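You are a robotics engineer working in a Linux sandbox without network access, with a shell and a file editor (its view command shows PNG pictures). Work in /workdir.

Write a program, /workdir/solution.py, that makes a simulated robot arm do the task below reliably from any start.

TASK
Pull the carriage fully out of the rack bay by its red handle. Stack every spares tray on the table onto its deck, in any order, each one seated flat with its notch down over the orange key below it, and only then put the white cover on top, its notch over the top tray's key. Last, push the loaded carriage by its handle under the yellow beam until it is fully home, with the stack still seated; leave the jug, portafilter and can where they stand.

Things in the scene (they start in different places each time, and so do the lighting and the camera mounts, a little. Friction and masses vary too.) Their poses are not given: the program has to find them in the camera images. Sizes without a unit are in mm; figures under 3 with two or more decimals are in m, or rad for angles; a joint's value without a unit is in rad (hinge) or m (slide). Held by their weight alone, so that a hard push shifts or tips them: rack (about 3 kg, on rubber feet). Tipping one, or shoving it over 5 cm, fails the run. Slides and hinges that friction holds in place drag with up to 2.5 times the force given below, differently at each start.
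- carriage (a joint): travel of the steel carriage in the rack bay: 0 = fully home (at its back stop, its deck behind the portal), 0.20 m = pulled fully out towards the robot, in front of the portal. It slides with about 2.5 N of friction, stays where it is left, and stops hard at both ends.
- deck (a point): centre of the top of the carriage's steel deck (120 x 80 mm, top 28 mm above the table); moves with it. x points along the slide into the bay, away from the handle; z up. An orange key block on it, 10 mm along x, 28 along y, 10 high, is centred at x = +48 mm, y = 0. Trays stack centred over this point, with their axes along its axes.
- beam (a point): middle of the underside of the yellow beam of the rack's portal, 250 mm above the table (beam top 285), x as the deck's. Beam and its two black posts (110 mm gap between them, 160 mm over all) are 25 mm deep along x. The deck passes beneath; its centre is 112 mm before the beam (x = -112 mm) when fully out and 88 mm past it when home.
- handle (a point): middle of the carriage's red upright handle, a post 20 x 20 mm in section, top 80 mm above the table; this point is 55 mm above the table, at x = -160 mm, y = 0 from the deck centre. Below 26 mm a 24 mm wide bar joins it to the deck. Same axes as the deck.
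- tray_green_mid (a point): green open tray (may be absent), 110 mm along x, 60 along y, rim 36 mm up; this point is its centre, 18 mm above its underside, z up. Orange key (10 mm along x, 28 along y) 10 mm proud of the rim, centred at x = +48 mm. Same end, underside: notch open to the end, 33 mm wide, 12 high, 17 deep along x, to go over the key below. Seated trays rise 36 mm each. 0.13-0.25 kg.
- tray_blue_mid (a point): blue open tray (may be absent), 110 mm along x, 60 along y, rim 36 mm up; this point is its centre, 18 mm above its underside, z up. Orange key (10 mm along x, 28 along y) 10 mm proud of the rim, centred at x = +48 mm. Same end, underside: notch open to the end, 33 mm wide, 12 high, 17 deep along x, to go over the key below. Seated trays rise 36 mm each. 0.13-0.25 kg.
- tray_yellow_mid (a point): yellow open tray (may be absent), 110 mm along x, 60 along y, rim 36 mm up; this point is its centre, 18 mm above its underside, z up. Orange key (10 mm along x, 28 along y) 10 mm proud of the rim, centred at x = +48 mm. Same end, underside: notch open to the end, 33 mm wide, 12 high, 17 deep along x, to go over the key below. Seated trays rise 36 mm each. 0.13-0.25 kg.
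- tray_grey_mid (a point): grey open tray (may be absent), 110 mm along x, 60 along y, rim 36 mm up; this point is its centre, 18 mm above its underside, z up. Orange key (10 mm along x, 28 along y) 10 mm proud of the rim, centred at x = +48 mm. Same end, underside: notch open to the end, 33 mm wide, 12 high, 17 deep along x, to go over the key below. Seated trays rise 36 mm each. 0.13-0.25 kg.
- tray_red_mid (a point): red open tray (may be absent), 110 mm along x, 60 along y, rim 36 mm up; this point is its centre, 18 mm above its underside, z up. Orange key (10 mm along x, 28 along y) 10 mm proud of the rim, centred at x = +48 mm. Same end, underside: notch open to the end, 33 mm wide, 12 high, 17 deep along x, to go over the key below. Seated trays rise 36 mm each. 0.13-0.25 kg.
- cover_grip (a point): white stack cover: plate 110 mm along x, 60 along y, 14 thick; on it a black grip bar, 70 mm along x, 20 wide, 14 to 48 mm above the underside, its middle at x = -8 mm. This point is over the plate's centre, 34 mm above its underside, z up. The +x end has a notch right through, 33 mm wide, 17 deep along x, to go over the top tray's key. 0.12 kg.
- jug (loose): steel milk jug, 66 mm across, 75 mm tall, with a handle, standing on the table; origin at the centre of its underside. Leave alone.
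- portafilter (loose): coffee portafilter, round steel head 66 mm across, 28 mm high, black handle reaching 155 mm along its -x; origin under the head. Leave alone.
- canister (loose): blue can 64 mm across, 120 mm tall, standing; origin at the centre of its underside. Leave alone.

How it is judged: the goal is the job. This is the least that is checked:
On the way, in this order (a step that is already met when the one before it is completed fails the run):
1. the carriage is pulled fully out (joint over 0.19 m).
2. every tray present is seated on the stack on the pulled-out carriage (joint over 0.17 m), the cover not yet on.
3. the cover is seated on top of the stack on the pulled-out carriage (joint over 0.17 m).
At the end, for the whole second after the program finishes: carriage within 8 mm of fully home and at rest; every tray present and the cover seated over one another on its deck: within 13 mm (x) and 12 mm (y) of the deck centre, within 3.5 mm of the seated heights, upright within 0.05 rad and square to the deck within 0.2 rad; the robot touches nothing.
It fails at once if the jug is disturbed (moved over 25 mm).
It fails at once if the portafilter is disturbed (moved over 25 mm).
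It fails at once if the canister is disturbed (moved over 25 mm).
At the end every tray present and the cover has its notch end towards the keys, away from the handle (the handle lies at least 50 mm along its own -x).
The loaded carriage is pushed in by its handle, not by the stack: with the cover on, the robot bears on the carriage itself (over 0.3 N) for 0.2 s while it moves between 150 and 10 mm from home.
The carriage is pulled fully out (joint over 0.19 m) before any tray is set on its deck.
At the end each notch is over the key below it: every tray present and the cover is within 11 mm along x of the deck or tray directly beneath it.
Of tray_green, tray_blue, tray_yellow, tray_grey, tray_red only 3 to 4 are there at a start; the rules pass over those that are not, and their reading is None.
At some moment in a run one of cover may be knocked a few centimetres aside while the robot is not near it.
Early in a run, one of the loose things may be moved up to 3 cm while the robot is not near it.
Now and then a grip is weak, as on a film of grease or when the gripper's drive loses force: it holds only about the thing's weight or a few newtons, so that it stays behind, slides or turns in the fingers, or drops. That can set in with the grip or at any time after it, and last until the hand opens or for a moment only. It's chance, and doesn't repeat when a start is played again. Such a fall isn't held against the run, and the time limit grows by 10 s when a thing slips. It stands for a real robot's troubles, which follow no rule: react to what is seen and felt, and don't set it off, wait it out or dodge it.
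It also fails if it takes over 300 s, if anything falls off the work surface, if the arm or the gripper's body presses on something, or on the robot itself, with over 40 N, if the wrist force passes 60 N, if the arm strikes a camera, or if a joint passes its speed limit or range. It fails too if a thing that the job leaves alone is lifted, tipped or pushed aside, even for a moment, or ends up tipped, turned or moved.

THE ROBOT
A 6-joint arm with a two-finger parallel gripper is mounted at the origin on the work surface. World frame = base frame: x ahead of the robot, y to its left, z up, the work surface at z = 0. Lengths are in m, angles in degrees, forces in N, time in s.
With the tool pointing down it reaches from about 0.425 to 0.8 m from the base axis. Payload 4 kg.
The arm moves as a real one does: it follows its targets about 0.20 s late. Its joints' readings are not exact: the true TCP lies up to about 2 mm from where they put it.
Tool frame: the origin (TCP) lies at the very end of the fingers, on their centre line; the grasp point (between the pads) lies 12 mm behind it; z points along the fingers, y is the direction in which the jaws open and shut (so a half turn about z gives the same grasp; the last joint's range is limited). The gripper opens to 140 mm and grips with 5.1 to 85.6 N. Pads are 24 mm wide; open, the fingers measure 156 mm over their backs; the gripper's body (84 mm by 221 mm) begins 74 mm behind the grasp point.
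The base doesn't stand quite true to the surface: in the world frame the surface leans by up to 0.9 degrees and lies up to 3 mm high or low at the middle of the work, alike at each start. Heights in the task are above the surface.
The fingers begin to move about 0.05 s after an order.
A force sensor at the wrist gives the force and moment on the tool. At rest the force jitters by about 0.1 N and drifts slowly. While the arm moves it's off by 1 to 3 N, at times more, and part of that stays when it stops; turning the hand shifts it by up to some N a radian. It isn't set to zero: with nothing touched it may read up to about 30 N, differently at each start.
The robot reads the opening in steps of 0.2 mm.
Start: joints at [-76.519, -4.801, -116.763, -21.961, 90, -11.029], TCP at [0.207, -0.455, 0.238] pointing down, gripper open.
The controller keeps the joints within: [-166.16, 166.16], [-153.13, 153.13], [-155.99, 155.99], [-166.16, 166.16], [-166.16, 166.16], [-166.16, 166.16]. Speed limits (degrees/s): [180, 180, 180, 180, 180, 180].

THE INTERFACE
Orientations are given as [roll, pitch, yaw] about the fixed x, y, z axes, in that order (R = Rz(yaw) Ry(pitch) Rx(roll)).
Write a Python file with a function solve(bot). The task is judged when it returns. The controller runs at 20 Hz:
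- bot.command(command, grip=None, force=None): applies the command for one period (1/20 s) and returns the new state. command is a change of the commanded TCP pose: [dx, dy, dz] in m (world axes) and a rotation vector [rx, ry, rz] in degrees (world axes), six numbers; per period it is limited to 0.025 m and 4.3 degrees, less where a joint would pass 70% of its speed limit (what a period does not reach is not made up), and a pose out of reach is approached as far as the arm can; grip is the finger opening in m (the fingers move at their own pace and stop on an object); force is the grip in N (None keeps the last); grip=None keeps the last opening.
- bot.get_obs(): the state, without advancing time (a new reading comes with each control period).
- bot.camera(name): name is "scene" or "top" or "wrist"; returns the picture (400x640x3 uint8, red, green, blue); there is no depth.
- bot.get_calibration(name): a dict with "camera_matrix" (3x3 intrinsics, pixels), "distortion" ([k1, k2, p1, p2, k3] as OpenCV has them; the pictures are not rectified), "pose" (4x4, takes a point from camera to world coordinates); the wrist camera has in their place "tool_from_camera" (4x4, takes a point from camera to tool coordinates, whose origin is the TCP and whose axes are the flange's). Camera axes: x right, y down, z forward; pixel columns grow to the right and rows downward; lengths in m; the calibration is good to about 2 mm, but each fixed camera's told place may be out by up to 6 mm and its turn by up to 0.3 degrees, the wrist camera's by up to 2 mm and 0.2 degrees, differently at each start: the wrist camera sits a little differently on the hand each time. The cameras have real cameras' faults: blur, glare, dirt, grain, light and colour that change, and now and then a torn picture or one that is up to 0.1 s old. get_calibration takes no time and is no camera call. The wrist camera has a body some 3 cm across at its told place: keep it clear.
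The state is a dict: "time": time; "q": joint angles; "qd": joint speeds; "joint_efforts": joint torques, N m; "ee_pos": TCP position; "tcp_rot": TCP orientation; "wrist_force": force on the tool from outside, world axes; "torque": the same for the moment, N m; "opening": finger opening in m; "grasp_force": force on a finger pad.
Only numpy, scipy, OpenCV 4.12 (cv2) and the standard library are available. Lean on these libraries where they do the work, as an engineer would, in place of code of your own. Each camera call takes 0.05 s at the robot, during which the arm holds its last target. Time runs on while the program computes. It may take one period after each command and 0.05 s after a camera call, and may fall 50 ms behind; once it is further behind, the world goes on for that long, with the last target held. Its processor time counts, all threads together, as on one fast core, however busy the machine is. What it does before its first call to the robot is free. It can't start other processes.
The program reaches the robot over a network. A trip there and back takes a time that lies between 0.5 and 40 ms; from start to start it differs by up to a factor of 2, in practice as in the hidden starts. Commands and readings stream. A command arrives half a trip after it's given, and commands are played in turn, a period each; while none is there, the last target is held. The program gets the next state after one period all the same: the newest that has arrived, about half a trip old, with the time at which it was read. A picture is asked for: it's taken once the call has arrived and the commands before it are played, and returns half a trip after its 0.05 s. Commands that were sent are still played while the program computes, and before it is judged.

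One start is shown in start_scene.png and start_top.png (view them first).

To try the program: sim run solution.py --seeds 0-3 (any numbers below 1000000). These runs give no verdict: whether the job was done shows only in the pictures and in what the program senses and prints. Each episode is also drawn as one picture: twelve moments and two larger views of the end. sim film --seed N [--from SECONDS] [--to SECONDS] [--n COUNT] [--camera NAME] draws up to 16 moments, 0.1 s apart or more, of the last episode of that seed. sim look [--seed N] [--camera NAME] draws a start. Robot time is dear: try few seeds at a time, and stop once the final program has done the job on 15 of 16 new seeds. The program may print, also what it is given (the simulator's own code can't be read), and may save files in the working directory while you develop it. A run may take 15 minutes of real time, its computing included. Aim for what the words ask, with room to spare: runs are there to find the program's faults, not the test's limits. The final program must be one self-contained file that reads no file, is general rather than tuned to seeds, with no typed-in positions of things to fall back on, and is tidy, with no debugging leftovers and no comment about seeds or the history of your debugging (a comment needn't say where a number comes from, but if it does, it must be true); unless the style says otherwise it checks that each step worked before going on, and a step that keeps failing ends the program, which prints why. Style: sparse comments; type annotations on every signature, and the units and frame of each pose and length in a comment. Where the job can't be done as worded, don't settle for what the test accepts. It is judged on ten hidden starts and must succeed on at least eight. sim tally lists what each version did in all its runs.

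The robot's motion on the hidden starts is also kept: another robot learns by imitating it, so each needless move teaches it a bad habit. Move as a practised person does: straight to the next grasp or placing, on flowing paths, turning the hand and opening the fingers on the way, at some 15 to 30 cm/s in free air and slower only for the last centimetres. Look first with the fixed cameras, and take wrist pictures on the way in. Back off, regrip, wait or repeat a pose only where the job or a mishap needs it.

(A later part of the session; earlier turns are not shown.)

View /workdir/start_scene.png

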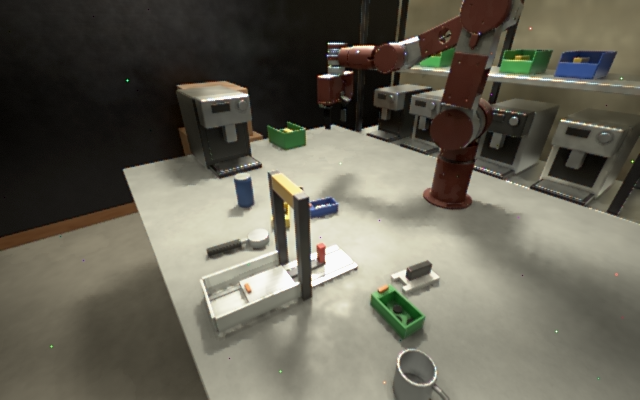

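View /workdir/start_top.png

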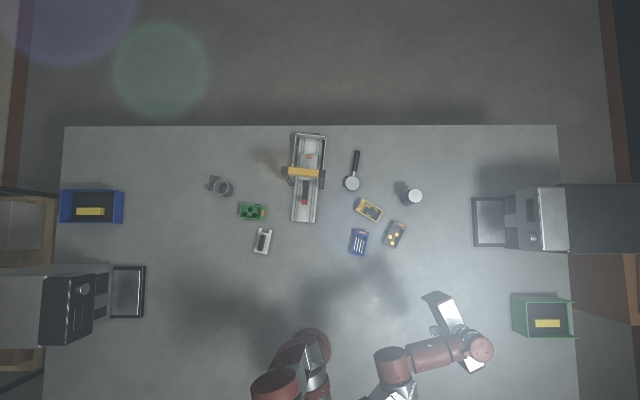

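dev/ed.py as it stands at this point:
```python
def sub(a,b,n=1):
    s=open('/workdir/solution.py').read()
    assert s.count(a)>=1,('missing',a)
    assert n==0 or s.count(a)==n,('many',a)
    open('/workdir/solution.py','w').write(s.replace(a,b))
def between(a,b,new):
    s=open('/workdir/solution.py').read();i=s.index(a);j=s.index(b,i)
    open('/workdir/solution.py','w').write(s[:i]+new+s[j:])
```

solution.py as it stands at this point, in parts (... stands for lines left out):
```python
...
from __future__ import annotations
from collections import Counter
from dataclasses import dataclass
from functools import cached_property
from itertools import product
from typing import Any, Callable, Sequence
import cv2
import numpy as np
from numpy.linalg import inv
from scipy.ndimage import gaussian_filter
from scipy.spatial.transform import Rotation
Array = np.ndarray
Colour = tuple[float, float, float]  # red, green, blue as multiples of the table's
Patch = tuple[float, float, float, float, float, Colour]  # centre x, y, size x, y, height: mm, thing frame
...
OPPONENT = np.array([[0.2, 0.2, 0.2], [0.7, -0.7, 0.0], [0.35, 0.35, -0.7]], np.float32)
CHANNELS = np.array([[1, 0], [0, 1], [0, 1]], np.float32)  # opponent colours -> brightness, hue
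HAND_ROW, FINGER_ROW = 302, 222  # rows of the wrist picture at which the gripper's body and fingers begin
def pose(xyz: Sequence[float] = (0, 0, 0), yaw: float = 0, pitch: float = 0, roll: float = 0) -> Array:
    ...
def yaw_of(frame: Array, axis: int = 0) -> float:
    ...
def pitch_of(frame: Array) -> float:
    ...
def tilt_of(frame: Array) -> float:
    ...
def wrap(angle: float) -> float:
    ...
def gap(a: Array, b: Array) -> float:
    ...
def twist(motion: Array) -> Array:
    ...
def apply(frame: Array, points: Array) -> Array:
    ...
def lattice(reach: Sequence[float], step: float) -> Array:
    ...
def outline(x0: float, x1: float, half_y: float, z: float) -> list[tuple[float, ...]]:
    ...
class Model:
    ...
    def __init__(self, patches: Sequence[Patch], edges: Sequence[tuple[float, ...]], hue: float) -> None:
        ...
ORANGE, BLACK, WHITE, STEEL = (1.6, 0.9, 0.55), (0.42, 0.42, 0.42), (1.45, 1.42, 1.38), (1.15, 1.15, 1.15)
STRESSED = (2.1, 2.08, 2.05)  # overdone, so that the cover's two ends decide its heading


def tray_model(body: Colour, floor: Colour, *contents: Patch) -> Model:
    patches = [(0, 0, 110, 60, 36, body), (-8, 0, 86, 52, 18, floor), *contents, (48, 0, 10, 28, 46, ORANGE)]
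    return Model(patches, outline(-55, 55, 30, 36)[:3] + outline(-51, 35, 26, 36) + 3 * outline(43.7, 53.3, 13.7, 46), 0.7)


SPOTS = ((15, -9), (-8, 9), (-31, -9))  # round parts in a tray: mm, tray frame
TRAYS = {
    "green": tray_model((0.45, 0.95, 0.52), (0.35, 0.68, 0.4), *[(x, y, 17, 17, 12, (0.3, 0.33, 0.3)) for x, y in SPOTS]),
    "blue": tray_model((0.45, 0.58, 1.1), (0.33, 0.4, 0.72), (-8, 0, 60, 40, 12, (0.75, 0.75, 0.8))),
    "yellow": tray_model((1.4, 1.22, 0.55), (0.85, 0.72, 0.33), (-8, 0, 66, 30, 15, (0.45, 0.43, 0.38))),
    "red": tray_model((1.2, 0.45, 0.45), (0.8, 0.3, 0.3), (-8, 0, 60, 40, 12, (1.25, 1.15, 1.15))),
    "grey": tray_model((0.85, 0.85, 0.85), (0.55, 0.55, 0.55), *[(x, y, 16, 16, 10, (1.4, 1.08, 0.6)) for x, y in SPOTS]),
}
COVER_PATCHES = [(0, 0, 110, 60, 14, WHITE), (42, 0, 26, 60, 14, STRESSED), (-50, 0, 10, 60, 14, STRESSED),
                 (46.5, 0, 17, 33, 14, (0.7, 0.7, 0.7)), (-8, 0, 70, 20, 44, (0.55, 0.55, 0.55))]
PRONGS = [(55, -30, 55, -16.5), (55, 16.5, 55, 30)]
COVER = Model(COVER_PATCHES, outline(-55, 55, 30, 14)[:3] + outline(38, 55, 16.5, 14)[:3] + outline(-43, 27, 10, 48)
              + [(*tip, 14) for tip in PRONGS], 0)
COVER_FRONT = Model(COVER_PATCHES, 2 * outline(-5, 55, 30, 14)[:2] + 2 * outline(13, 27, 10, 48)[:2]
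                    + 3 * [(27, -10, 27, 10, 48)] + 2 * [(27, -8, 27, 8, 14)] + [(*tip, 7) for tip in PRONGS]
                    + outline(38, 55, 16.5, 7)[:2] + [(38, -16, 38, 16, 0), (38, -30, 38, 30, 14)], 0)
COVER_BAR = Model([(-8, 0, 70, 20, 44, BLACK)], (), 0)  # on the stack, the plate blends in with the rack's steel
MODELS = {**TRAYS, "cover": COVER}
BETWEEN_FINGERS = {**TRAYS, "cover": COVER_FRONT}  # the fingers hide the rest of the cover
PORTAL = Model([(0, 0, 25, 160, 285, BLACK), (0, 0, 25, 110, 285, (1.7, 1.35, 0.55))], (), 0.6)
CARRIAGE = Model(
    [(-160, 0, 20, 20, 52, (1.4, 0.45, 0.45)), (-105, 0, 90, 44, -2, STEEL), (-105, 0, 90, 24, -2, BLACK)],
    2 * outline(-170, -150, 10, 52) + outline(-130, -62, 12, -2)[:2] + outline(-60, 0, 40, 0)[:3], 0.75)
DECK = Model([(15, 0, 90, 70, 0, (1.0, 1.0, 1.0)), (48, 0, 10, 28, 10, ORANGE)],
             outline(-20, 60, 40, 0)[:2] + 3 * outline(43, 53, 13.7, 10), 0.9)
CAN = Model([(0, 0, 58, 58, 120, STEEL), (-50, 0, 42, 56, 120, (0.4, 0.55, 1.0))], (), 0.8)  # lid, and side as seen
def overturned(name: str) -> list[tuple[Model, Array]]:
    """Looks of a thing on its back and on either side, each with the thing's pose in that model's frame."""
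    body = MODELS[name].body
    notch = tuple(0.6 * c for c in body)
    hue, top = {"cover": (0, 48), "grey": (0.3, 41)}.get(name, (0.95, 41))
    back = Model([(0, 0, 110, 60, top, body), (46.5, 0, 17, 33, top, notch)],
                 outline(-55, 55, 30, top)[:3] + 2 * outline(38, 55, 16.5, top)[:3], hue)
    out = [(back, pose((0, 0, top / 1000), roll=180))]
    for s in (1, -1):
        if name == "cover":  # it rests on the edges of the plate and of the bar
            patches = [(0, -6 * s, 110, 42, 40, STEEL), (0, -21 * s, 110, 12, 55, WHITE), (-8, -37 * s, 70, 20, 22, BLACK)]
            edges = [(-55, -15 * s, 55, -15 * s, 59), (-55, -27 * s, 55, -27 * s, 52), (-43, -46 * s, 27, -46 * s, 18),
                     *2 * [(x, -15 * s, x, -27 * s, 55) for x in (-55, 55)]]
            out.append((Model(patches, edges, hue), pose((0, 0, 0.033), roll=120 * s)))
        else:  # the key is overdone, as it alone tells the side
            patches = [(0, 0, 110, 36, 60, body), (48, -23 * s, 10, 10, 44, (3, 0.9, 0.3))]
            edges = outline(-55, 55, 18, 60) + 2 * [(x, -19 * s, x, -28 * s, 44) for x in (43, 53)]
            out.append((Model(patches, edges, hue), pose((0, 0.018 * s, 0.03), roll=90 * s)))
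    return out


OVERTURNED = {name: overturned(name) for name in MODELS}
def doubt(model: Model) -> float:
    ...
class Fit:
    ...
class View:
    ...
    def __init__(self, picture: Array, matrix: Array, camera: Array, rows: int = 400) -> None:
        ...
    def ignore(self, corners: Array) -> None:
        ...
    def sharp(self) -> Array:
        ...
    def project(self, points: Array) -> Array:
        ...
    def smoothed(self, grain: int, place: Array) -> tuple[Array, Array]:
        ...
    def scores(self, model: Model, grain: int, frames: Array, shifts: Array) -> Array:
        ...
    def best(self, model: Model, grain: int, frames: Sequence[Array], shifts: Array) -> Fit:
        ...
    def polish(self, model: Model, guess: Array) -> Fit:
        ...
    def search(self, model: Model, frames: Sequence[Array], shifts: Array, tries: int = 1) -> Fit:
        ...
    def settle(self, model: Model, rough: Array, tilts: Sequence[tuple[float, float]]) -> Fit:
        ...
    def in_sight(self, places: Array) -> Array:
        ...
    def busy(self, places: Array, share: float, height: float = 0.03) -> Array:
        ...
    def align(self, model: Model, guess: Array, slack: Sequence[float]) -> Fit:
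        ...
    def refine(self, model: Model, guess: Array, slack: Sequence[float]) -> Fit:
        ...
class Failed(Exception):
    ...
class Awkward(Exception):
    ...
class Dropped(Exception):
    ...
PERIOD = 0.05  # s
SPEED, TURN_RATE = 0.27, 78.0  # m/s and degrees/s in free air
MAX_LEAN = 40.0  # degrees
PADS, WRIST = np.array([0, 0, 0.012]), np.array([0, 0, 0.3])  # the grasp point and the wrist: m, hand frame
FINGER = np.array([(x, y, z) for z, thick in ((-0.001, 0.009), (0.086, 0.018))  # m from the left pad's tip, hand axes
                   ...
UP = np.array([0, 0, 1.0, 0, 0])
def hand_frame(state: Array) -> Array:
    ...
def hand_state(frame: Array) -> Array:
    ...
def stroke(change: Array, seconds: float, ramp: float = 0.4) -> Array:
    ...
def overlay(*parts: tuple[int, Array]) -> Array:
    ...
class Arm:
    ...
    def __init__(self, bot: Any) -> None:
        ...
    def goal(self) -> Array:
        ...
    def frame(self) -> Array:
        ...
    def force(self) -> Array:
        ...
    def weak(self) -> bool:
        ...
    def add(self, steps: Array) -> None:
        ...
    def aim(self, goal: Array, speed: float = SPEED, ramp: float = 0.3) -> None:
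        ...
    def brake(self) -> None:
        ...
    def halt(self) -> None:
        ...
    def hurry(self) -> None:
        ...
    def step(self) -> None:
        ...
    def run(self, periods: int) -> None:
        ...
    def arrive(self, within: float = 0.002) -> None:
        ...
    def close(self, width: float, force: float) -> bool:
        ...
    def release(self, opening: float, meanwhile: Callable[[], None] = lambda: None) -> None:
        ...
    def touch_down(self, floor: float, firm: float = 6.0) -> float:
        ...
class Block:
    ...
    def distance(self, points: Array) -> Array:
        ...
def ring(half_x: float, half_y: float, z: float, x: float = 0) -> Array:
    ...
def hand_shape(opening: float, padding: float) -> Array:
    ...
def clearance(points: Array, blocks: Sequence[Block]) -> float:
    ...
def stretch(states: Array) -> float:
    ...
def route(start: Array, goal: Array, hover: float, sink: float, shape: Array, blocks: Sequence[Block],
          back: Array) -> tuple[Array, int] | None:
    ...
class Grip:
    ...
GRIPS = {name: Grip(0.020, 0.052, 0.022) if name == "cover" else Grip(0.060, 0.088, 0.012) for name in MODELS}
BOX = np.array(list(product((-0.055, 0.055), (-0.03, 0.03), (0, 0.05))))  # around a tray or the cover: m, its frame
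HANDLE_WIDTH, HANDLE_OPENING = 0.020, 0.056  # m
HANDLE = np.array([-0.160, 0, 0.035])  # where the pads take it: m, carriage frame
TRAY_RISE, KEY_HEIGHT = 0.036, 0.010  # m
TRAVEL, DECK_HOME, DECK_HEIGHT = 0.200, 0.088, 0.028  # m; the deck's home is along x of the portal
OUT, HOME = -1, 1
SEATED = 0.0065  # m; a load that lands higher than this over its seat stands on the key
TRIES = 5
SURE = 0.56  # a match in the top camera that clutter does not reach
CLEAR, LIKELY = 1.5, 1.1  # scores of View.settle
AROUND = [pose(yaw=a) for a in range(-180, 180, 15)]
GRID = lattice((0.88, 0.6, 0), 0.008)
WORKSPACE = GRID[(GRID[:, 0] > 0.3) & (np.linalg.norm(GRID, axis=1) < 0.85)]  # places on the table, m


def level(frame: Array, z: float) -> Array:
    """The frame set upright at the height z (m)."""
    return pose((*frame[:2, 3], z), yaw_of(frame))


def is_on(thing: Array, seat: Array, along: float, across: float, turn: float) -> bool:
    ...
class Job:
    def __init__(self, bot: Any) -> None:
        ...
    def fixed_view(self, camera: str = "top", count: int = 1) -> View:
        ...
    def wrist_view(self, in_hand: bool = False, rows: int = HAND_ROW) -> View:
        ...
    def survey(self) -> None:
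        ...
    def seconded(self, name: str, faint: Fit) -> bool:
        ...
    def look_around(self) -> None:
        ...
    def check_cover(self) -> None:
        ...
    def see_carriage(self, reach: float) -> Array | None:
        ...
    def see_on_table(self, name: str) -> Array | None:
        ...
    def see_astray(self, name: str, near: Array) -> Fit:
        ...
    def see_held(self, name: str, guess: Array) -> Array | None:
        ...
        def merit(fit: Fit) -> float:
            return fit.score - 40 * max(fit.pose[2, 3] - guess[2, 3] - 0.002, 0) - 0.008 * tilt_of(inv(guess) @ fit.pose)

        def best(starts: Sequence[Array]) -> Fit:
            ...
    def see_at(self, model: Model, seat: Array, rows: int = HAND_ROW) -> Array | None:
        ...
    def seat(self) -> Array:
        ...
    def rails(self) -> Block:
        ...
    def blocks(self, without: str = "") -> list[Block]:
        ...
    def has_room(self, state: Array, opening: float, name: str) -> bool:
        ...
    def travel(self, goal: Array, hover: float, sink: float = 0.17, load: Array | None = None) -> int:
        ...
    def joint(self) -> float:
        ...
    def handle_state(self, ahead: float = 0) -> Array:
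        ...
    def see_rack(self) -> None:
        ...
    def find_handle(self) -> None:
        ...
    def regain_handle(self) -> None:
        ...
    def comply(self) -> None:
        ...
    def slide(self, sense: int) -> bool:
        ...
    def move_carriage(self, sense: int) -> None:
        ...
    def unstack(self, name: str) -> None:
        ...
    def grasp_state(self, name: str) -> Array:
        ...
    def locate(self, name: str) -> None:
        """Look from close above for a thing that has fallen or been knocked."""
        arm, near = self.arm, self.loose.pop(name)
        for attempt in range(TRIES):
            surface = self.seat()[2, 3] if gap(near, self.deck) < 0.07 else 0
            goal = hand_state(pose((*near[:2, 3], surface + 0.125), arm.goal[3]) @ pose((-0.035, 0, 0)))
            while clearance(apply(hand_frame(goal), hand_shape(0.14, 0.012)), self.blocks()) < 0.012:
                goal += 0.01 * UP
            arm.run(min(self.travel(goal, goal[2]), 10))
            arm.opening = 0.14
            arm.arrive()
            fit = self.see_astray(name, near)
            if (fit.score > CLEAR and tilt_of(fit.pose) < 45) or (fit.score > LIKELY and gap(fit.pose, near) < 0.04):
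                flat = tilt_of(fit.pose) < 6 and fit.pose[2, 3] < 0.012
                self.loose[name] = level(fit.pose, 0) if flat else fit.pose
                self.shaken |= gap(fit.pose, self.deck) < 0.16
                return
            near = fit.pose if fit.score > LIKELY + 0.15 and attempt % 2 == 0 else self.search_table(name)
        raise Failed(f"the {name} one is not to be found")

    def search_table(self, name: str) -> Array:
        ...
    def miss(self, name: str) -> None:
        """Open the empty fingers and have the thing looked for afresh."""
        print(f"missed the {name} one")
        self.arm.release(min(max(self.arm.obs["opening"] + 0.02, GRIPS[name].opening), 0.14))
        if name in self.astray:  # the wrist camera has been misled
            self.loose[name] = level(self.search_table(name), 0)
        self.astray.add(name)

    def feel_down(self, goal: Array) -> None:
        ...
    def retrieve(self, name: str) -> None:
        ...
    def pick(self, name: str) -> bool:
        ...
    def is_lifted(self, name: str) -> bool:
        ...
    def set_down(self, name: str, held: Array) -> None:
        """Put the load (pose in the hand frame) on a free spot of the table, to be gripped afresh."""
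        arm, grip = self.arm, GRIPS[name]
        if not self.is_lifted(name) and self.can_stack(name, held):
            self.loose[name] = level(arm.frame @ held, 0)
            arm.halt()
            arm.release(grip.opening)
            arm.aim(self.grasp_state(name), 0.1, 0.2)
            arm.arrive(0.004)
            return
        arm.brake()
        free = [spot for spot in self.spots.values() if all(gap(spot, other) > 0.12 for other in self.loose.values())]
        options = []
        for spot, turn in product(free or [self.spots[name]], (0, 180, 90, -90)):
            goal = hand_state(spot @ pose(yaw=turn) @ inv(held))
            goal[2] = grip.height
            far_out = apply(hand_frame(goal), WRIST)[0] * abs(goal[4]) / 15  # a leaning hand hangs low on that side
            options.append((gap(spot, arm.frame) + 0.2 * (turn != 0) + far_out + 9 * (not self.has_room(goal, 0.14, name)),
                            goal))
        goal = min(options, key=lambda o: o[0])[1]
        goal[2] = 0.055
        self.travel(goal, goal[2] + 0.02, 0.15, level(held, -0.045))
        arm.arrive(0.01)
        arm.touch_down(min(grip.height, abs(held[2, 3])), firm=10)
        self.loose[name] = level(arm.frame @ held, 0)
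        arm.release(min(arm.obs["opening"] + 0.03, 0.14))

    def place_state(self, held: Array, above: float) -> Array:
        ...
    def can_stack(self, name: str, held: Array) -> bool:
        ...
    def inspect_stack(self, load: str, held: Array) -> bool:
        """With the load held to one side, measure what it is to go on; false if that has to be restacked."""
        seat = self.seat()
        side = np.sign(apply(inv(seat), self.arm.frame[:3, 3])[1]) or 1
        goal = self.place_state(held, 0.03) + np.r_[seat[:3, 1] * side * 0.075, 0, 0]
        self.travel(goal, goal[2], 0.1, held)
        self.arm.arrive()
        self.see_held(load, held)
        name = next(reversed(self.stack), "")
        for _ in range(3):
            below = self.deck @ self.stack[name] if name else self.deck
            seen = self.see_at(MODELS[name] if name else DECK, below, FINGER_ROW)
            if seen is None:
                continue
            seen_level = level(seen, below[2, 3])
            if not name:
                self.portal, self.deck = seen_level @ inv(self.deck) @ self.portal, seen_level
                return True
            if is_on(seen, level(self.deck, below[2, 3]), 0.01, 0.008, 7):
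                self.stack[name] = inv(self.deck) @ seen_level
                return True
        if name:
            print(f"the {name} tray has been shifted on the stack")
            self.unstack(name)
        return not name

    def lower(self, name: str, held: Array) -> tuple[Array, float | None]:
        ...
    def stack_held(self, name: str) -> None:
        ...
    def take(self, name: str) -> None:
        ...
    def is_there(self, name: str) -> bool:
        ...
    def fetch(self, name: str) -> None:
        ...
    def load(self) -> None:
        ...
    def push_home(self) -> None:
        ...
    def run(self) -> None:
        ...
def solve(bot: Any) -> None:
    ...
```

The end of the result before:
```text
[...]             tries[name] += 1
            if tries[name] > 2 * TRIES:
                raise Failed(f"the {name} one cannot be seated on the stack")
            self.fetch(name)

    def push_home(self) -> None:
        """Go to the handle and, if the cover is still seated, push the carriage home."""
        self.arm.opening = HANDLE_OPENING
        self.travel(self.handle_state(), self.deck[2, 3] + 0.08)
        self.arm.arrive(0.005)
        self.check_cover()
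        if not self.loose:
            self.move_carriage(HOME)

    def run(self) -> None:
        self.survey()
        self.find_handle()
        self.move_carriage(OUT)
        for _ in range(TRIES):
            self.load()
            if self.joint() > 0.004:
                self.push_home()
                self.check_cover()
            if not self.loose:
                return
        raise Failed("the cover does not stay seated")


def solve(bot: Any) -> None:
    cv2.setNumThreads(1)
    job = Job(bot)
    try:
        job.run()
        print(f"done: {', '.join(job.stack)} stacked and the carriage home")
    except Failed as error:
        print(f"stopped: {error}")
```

```bash
cd /workdir && cat > dev/e19.py <<'E'
import sys,re;sys.path.insert(0,'dev')
from ed import *
sub('''    return Model(patches, outline(-55, 55, 30, 36)[:3] + outline(-51, 35, 26, 36) + 3 * outline(43.7, 53.3, 13.7, 46), 0.7)
''','''    edges = outline(-55, 55, 30, 36)[:3] + outline(-51, 35, 26, 36) + 3 * outline(43.7, 53.3, 13.7, 46)
    return Model(patches, edges, 0.7)
''')
sub('''SPOTS = ((15, -9), (-8, 9), (-31, -9))  # round parts in a tray: mm, tray frame
''','''def discs(size: float, top: float, colour: Colour) -> list[Patch]:
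    """The three round parts in a tray; size and top in mm."""
    return [(x, y, size, size, top, colour) for x, y in ((15, -9), (-8, 9), (-31, -9))]


''')
sub("*[(x, y, 17, 17, 12, (0.3, 0.33, 0.3)) for x, y in SPOTS]","*discs(17, 12, (0.3, 0.33, 0.3))")
sub("*[(x, y, 16, 16, 10, (1.4, 1.08, 0.6)) for x, y in SPOTS]","*discs(16, 10, (1.4, 1.08, 0.6))")
sub("(0, -21 * s, 110, 12, 55, WHITE), (-8, -37","(0, -21 * s, 110, 12, 55, WHITE),\n                       (-8, -37")
sub("PRONGS = [(55, -30, 55, -16.5), (55, 16.5, 55, 30)]","PRONGS = [(55, -30, 55, -16.5), (55, 16.5, 55, 30)]  # the edges beside the notch: mm, cover frame")
sub('''            return fit.score - 40 * max(fit.pose[2, 3] - guess[2, 3] - 0.002, 0) - 0.008 * tilt_of(inv(guess) @ fit.pose)
''','''            risen = max(fit.pose[2, 3] - guess[2, 3] - 0.002, 0)  # m; a load cannot slide upwards
            return fit.score - 40 * risen - 0.008 * tilt_of(inv(guess) @ fit.pose)
''')
sub('''            options.append((gap(spot, arm.frame) + 0.2 * (turn != 0) + far_out + 9 * (not self.has_room(goal, 0.14, name)),
                            goal))
''','''            cramped = not self.has_room(goal, 0.14, name)
            options.append(((cramped, gap(spot, arm.frame) + 0.2 * (turn != 0) + far_out), goal))
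''')
sub('''def level(''','''def label(name: str) -> str:
    return "the cover" if name == "cover" else f"the {name} tray"


def level(''')
sub("the {name} one","{label(name)}",0)
sub("the {name} tray has been shifted","{label(name)} has been shifted")
sub('''        print(f"missed {label(name)}")''','''        print(f"{label(name)} is not where it was taken to be")''')
E
python3 dev/e19.py && awk 'length>120{print FILENAME": "FNR": "length}' solution.py; python3 - <<'E'
import ast,re
src=open('/workdir/solution.py').read();t=ast.parse(src)
for n in ast.walk(t):
    if isinstance(n,ast.FunctionDef):
        a=[x for x in n.args.args+n.args.kwonlyargs+([n.args.vararg] if n.args.vararg else []) if x.arg!='self' and x.annotation is None]
        if a or n.returns is None: print('unannotated',n.name)
        if len(re.findall(r'\b'+n.name+r'\b',src))<2 and n.name not in('__init__','solve'): print('unused',n.name)
for w in set(re.findall(r'\b[A-Z][A-Z_]{2,}\b',src)):
    if len(re.findall(r'\b'+w+r'\b',src))<2: print('once',w)
print(len(src.split('\n')))
E
sed -n '/    def see_held/,/    def locate/p' solution.py
```

```text
once LUT
1279
    def see_held(self, name: str, guess: Array) -> Array | None:
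        """The held thing's pose in the hand frame; it may have slid down or turned between the pads."""
        model, slack = BETWEEN_FINGERS[name], (3, self.mount_slack, 3, 0.3, 2, 0.3)

        def merit(fit: Fit) -> float:
            risen = max(fit.pose[2, 3] - guess[2, 3] - 0.002, 0)  # m; a load cannot slide upwards
            return fit.score - 40 * risen - 0.008 * tilt_of(inv(guess) @ fit.pose)

        def best(starts: Sequence[Array]) -> Fit:
            return max((view.align(model, start @ guess, slack) for start in starts), key=merit)

        for _ in range(3):
            view = self.wrist_view(in_hand=True)
            fit = best([pose((x, 0, z)) for x, z in ((0, 0), (0.002, 0), (-0.002, 0), (0, -0.003))])
            if merit(fit) < 0.6:
                if view.dark:
                    continue
                moved = best([pose((0, 0, z), pitch=a) for z in (0, -0.007, -0.014) for a in (-12, -6, 0, 6, 12, 18)])
                fit = moved if merit(moved) > merit(fit) + 0.1 else fit
            if fit.score > 0.5:
                if merit(fit) > 0.6:  # the jaws centre the load, so an offset is the camera's
                    self.mount[1, 3] -= 0.7 * fit.pose[1, 3]
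                    self.mount_slack = max(self.mount_slack / 2, 0.4)
                sag = fit.pose[2, 3] - guess[2, 3]
                trusted = sag if sag < -0.006 else min(0.6 * sag, 0.002)  # a small one is partly noise
                return pose((0, -fit.pose[1, 3], trusted - sag)) @ fit.pose
            self.arm.brake()
        return guess if view.dark else None

    def see_at(self, model: Model, seat: Array, rows: int = HAND_ROW) -> Array | None:
        """The pose of a thing on the stack, from the wrist, if it is about on the seat."""
        view = self.wrist_view(rows=rows)
        rough = view.search(model, [seat], lattice((0.008, 0.008, 0), 0.008))
        near, far = (view.refine(model, start, (3, 1.5, 1.1, 0.6, 1.6, 1.5)) for start in (seat, rough.pose))
        fit = far if far.score > near.score + 0.08 else near
        if fit.score > 0.45:
            return fit.pose
        return seat if view.dark else rough.pose if rough.score > 0.6 else None

    # Moving

    def seat(self) -> Array:
        """Where the next thing's underside belongs."""
        below = [frame for name, frame in self.stack.items() if name != "cover"]
        return self.deck @ (below[-1] @ pose((0, 0, TRAY_RISE)) if below else pose((-0.002, 0, 0)))

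    def rails(self) -> Block:
        """The strip of table that the rack and the carriage's handle take up."""
        return Block(self.portal, (0.29, 0.04), 0.02)

    def blocks(self, without: str = "") -> list[Block]:
        seat = self.seat()
        out = [Block(self.portal, (0.0125, 0.08), 0.285), Block(self.can, (0.033, 0.033), 0.12),
               Block(self.deck @ pose(HANDLE), (0.01, 0.01), self.deck[2, 3] + 0.052),
               Block(seat, (0.057, 0.032), seat[2, 3] + 0.048 * ("cover" in self.stack)),
               Block(seat @ pose((0.048, 0, 0)), (0.007, 0.016), seat[2, 3] + KEY_HEIGHT)]
        return out + [Block(level(frame, 0), (0.059, 0.034), apply(frame, BOX)[:, 2].max())
                      for name, frame in self.loose.items() if name != without]

    def has_room(self, state: Array, opening: float, name: str) -> bool:
        """Whether the arm can take a hand state at the named thing, open by `opening` m, clear of all else."""
        frame = hand_frame(state)
        in_reach = abs(state[4]) < 10 or 0.45 < np.hypot(*apply(frame, WRIST)[:2]) < 0.78
        return in_reach and clearance(apply(frame, hand_shape(opening, 0)), self.blocks(without=name)) > 0.005

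    def travel(self, goal: Array, hover: float, sink: float = 0.17, load: Array | None = None) -> int:
        """Plan a flowing move to a hand state, with a load (pose in the hand frame) if any; see route."""
        arm = self.arm
        for padding, share in ((0.012, 1), (0, 0.5)):  # the tighter outline is for the cramped space by the portal
            shape = hand_shape(max(arm.opening, arm.load_width, 0.09), padding)
            if load is not None:
                shape = np.vstack([shape, apply(load, share * ring(0.055, 0.03, 0))])
            way = route(arm.goal, goal, hover, sink, shape, self.blocks(), -self.portal[:3, 0])
            if way is not None:
                steps, over = way
                arm.plan = overlay((0, arm.plan), (max(len(arm.plan) - 1, 0), steps))
                return over + len(arm.plan) - len(steps)
        raise Failed("there is no clear way for the hand")

    # The carriage

    def joint(self) -> float:
        """The carriage's travel from home, m."""
        return DECK_HOME - float(apply(inv(self.portal), self.deck[:3, 3])[0])

    def handle_state(self, ahead: float = 0) -> Array:
        """Hand state on the handle once moved `ahead` m; it leans back to keep the camera off the beam."""
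        lean = 15 - 10 * (self.joint() - ahead) / TRAVEL
        return hand_state(self.deck @ pose(HANDLE + (ahead, 0, 0), pitch=-lean) @ pose(-PADS))

    def see_rack(self) -> None:
        """Refine the rack's pose from the wrist, keeping the carriage's travel as the top camera gave it."""
        seen = self.see_carriage(0.024)
        if seen is not None:
            self.portal, self.deck = seen @ inv(self.deck) @ self.portal, seen

    def find_handle(self) -> None:
        """Bring the open fingers around the handle for the first time, and true up the top camera on it."""
        arm, expected = self.arm, apply(self.deck, HANDLE)
        arm.opening = HANDLE_OPENING
        short = np.r_[self.deck[:3, :3] @ (-0.03, 0, 0.03), 0, 0]  # well clear of the beam
        arm.run(self.travel(self.handle_state() + short, self.deck[2, 3] + 0.1, 0.14) + 2)
        self.see_rack()
        arm.aim(self.handle_state(), 0.12)
        arm.run(len(arm.plan) + 3)
        self.see_rack()
        arm.aim(self.handle_state(), ramp=0.1)
        error = pose(apply(self.deck, HANDLE) - expected)
        self.fixed["top"]["pose"], self.can = error @ self.fixed["top"]["pose"], error @ self.can
        self.loose = {name: error @ frame for name, frame in self.loose.items()}
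        self.spots = dict(self.loose)

    def regain_handle(self) -> None:
        """After a slip, look for the handle, drawing back along the slide if it is out of sight."""
        arm = self.arm
        for attempt in range(TRIES):
            arm.arrive()
            seen = self.see_carriage(0.08)
            if seen is not None:
                self.deck = seen
                arm.aim(self.handle_state(), 0.12)
                arm.arrive()
                return
            back = max(self.joint() - TRAVEL, -0.05)
            arm.aim(self.handle_state(back) + 0.03 * min(attempt + 1, 2) * UP, 0.15)
        raise Failed("the wrist camera does not show the handle")

    def comply(self) -> None:
        """Across the slide, let the target follow the hand and give way to the force like a soft spring."""
        arm, axis = self.arm, self.deck[:3, 0]
        error = arm.obs["ee_pos"] - arm.target[:3] + 0.0005 * (arm.force - self.unloaded)
        arm.add(np.r_[0.12 * (error - axis * (axis @ error)), 0, 0][None])

    def slide(self, sense: int) -> bool:
        """Grip the handle, move the carriage OUT or HOME, and let go; true if it has reached the stop."""
        arm, axis = self.arm, self.deck[:3, 0]
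        self.unloaded = arm.force
        holding = arm.close(HANDLE_WIDTH, 25)
        distance = max(self.joint() if sense == HOME else TRAVEL - self.joint(), 0)
        brisk = stroke(np.array([max(distance - 0.002, 0)]), distance / (0.12 if sense == HOME else 0.16), 0.5)[:, 0]
        steps = np.r_[brisk, np.zeros(36)]
        steps[len(brisk) // 2:] = np.maximum(steps[len(brisk) // 2:], 0.011 * PERIOD)  # creep up to the stop
        arm.add(np.diff([self.handle_state(sense * s) for s in np.r_[0, np.cumsum(steps)]], axis=0))
        start, drags, stopped, moved = apply(arm.frame, PADS), [6.0] * 4, False, 0.0  # m, N
        while holding and not stopped and len(arm.plan) > 1:
            self.comply()
            arm.step()
            holding = arm.obs["opening"] > HANDLE_WIDTH - 0.003 and not arm.weak
            moved = sense * axis @ (apply(arm.frame, PADS) - start)
            drag = -sense * axis @ (arm.force - self.unloaded)
            stopped = drag > 18 or (moved > distance - 0.012 and drag > np.median(drags[-10:]) + 3.5)
            if holding and moved > 0.005:
                drags.append(drag)
                self.track.append(apply(arm.frame, PADS))
        arm.halt()
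        arm.release(HANDLE_OPENING)
        self.deck = pose(axis * sense * moved) @ self.deck
        seen = self.see_carriage(0.024) if holding else None
        self.deck = self.deck if seen is None else seen
        end = 0.0 if sense == HOME else TRAVEL
        if not holding or sense * (end - self.joint()) < (-0.007 if stopped else 0.008):
            return False
        track = np.array(self.track).reshape(-1, 3)
        if len(track) > 15:  # the jaws centre on the handle, so their track gives the slide's line best
            slope, cross = np.polyfit(track[:, 0], track[:, 1], 1)
            x, _, z = apply(self.deck, HANDLE)
            self.deck = pose((x, slope * x + cross, z), np.degrees(np.arctan(slope))) @ pose(-HANDLE)
        self.portal = self.deck @ pose((end - DECK_HOME, 0, -DECK_HEIGHT))
        return True

    def move_carriage(self, sense: int) -> None:
        """With the fingers around the handle, take the carriage to a stop."""
        self.track = []
        for _ in range(TRIES):
            if self.slide(sense):
                return
            print("the grip on the handle failed; taking it again")
            self.regain_handle()
        raise Failed("the carriage does not reach its stop")

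    # The stack

    def unstack(self, name: str) -> None:
        self.loose[name] = self.deck @ self.stack.pop(name)
        self.astray.add(name)
        self.shaken = True

    def grasp_state(self, name: str) -> Array:
        """The plainest hand state on a loose thing that keeps the hand clear of everything else."""
        thing, grip = self.loose[name], GRIPS[name]
        if abs(thing[2, 1]) > 0.42 or thing[2, 2] < 0.5:
            raise Awkward
        options = product((0, -0.008, 0.008, -0.025, 0.02), (0, -12, 12, -24, 24, 180, 160, -160), (0, 20))
        for shift, turn, lean in sorted(options, key=lambda o: 1500 * abs(o[0]) + min(abs(o[1]), 60) + 2 * o[2]):
            pitch = pitch_of(thing @ pose(yaw=turn)) - lean
            hand = pose(apply(thing, PADS + (shift, 0, grip.height)), yaw_of(thing) + turn, pitch) @ pose(-PADS)
            hand[2, 3] = max(hand[2, 3], 0.01)
            state = hand_state(hand)
            if abs(wrap(state[3] - yaw_of(hand))) < 8 and self.has_room(state, grip.opening, name):
                return state
        raise Awkward

    def locate(self, name: str) -> None:
```

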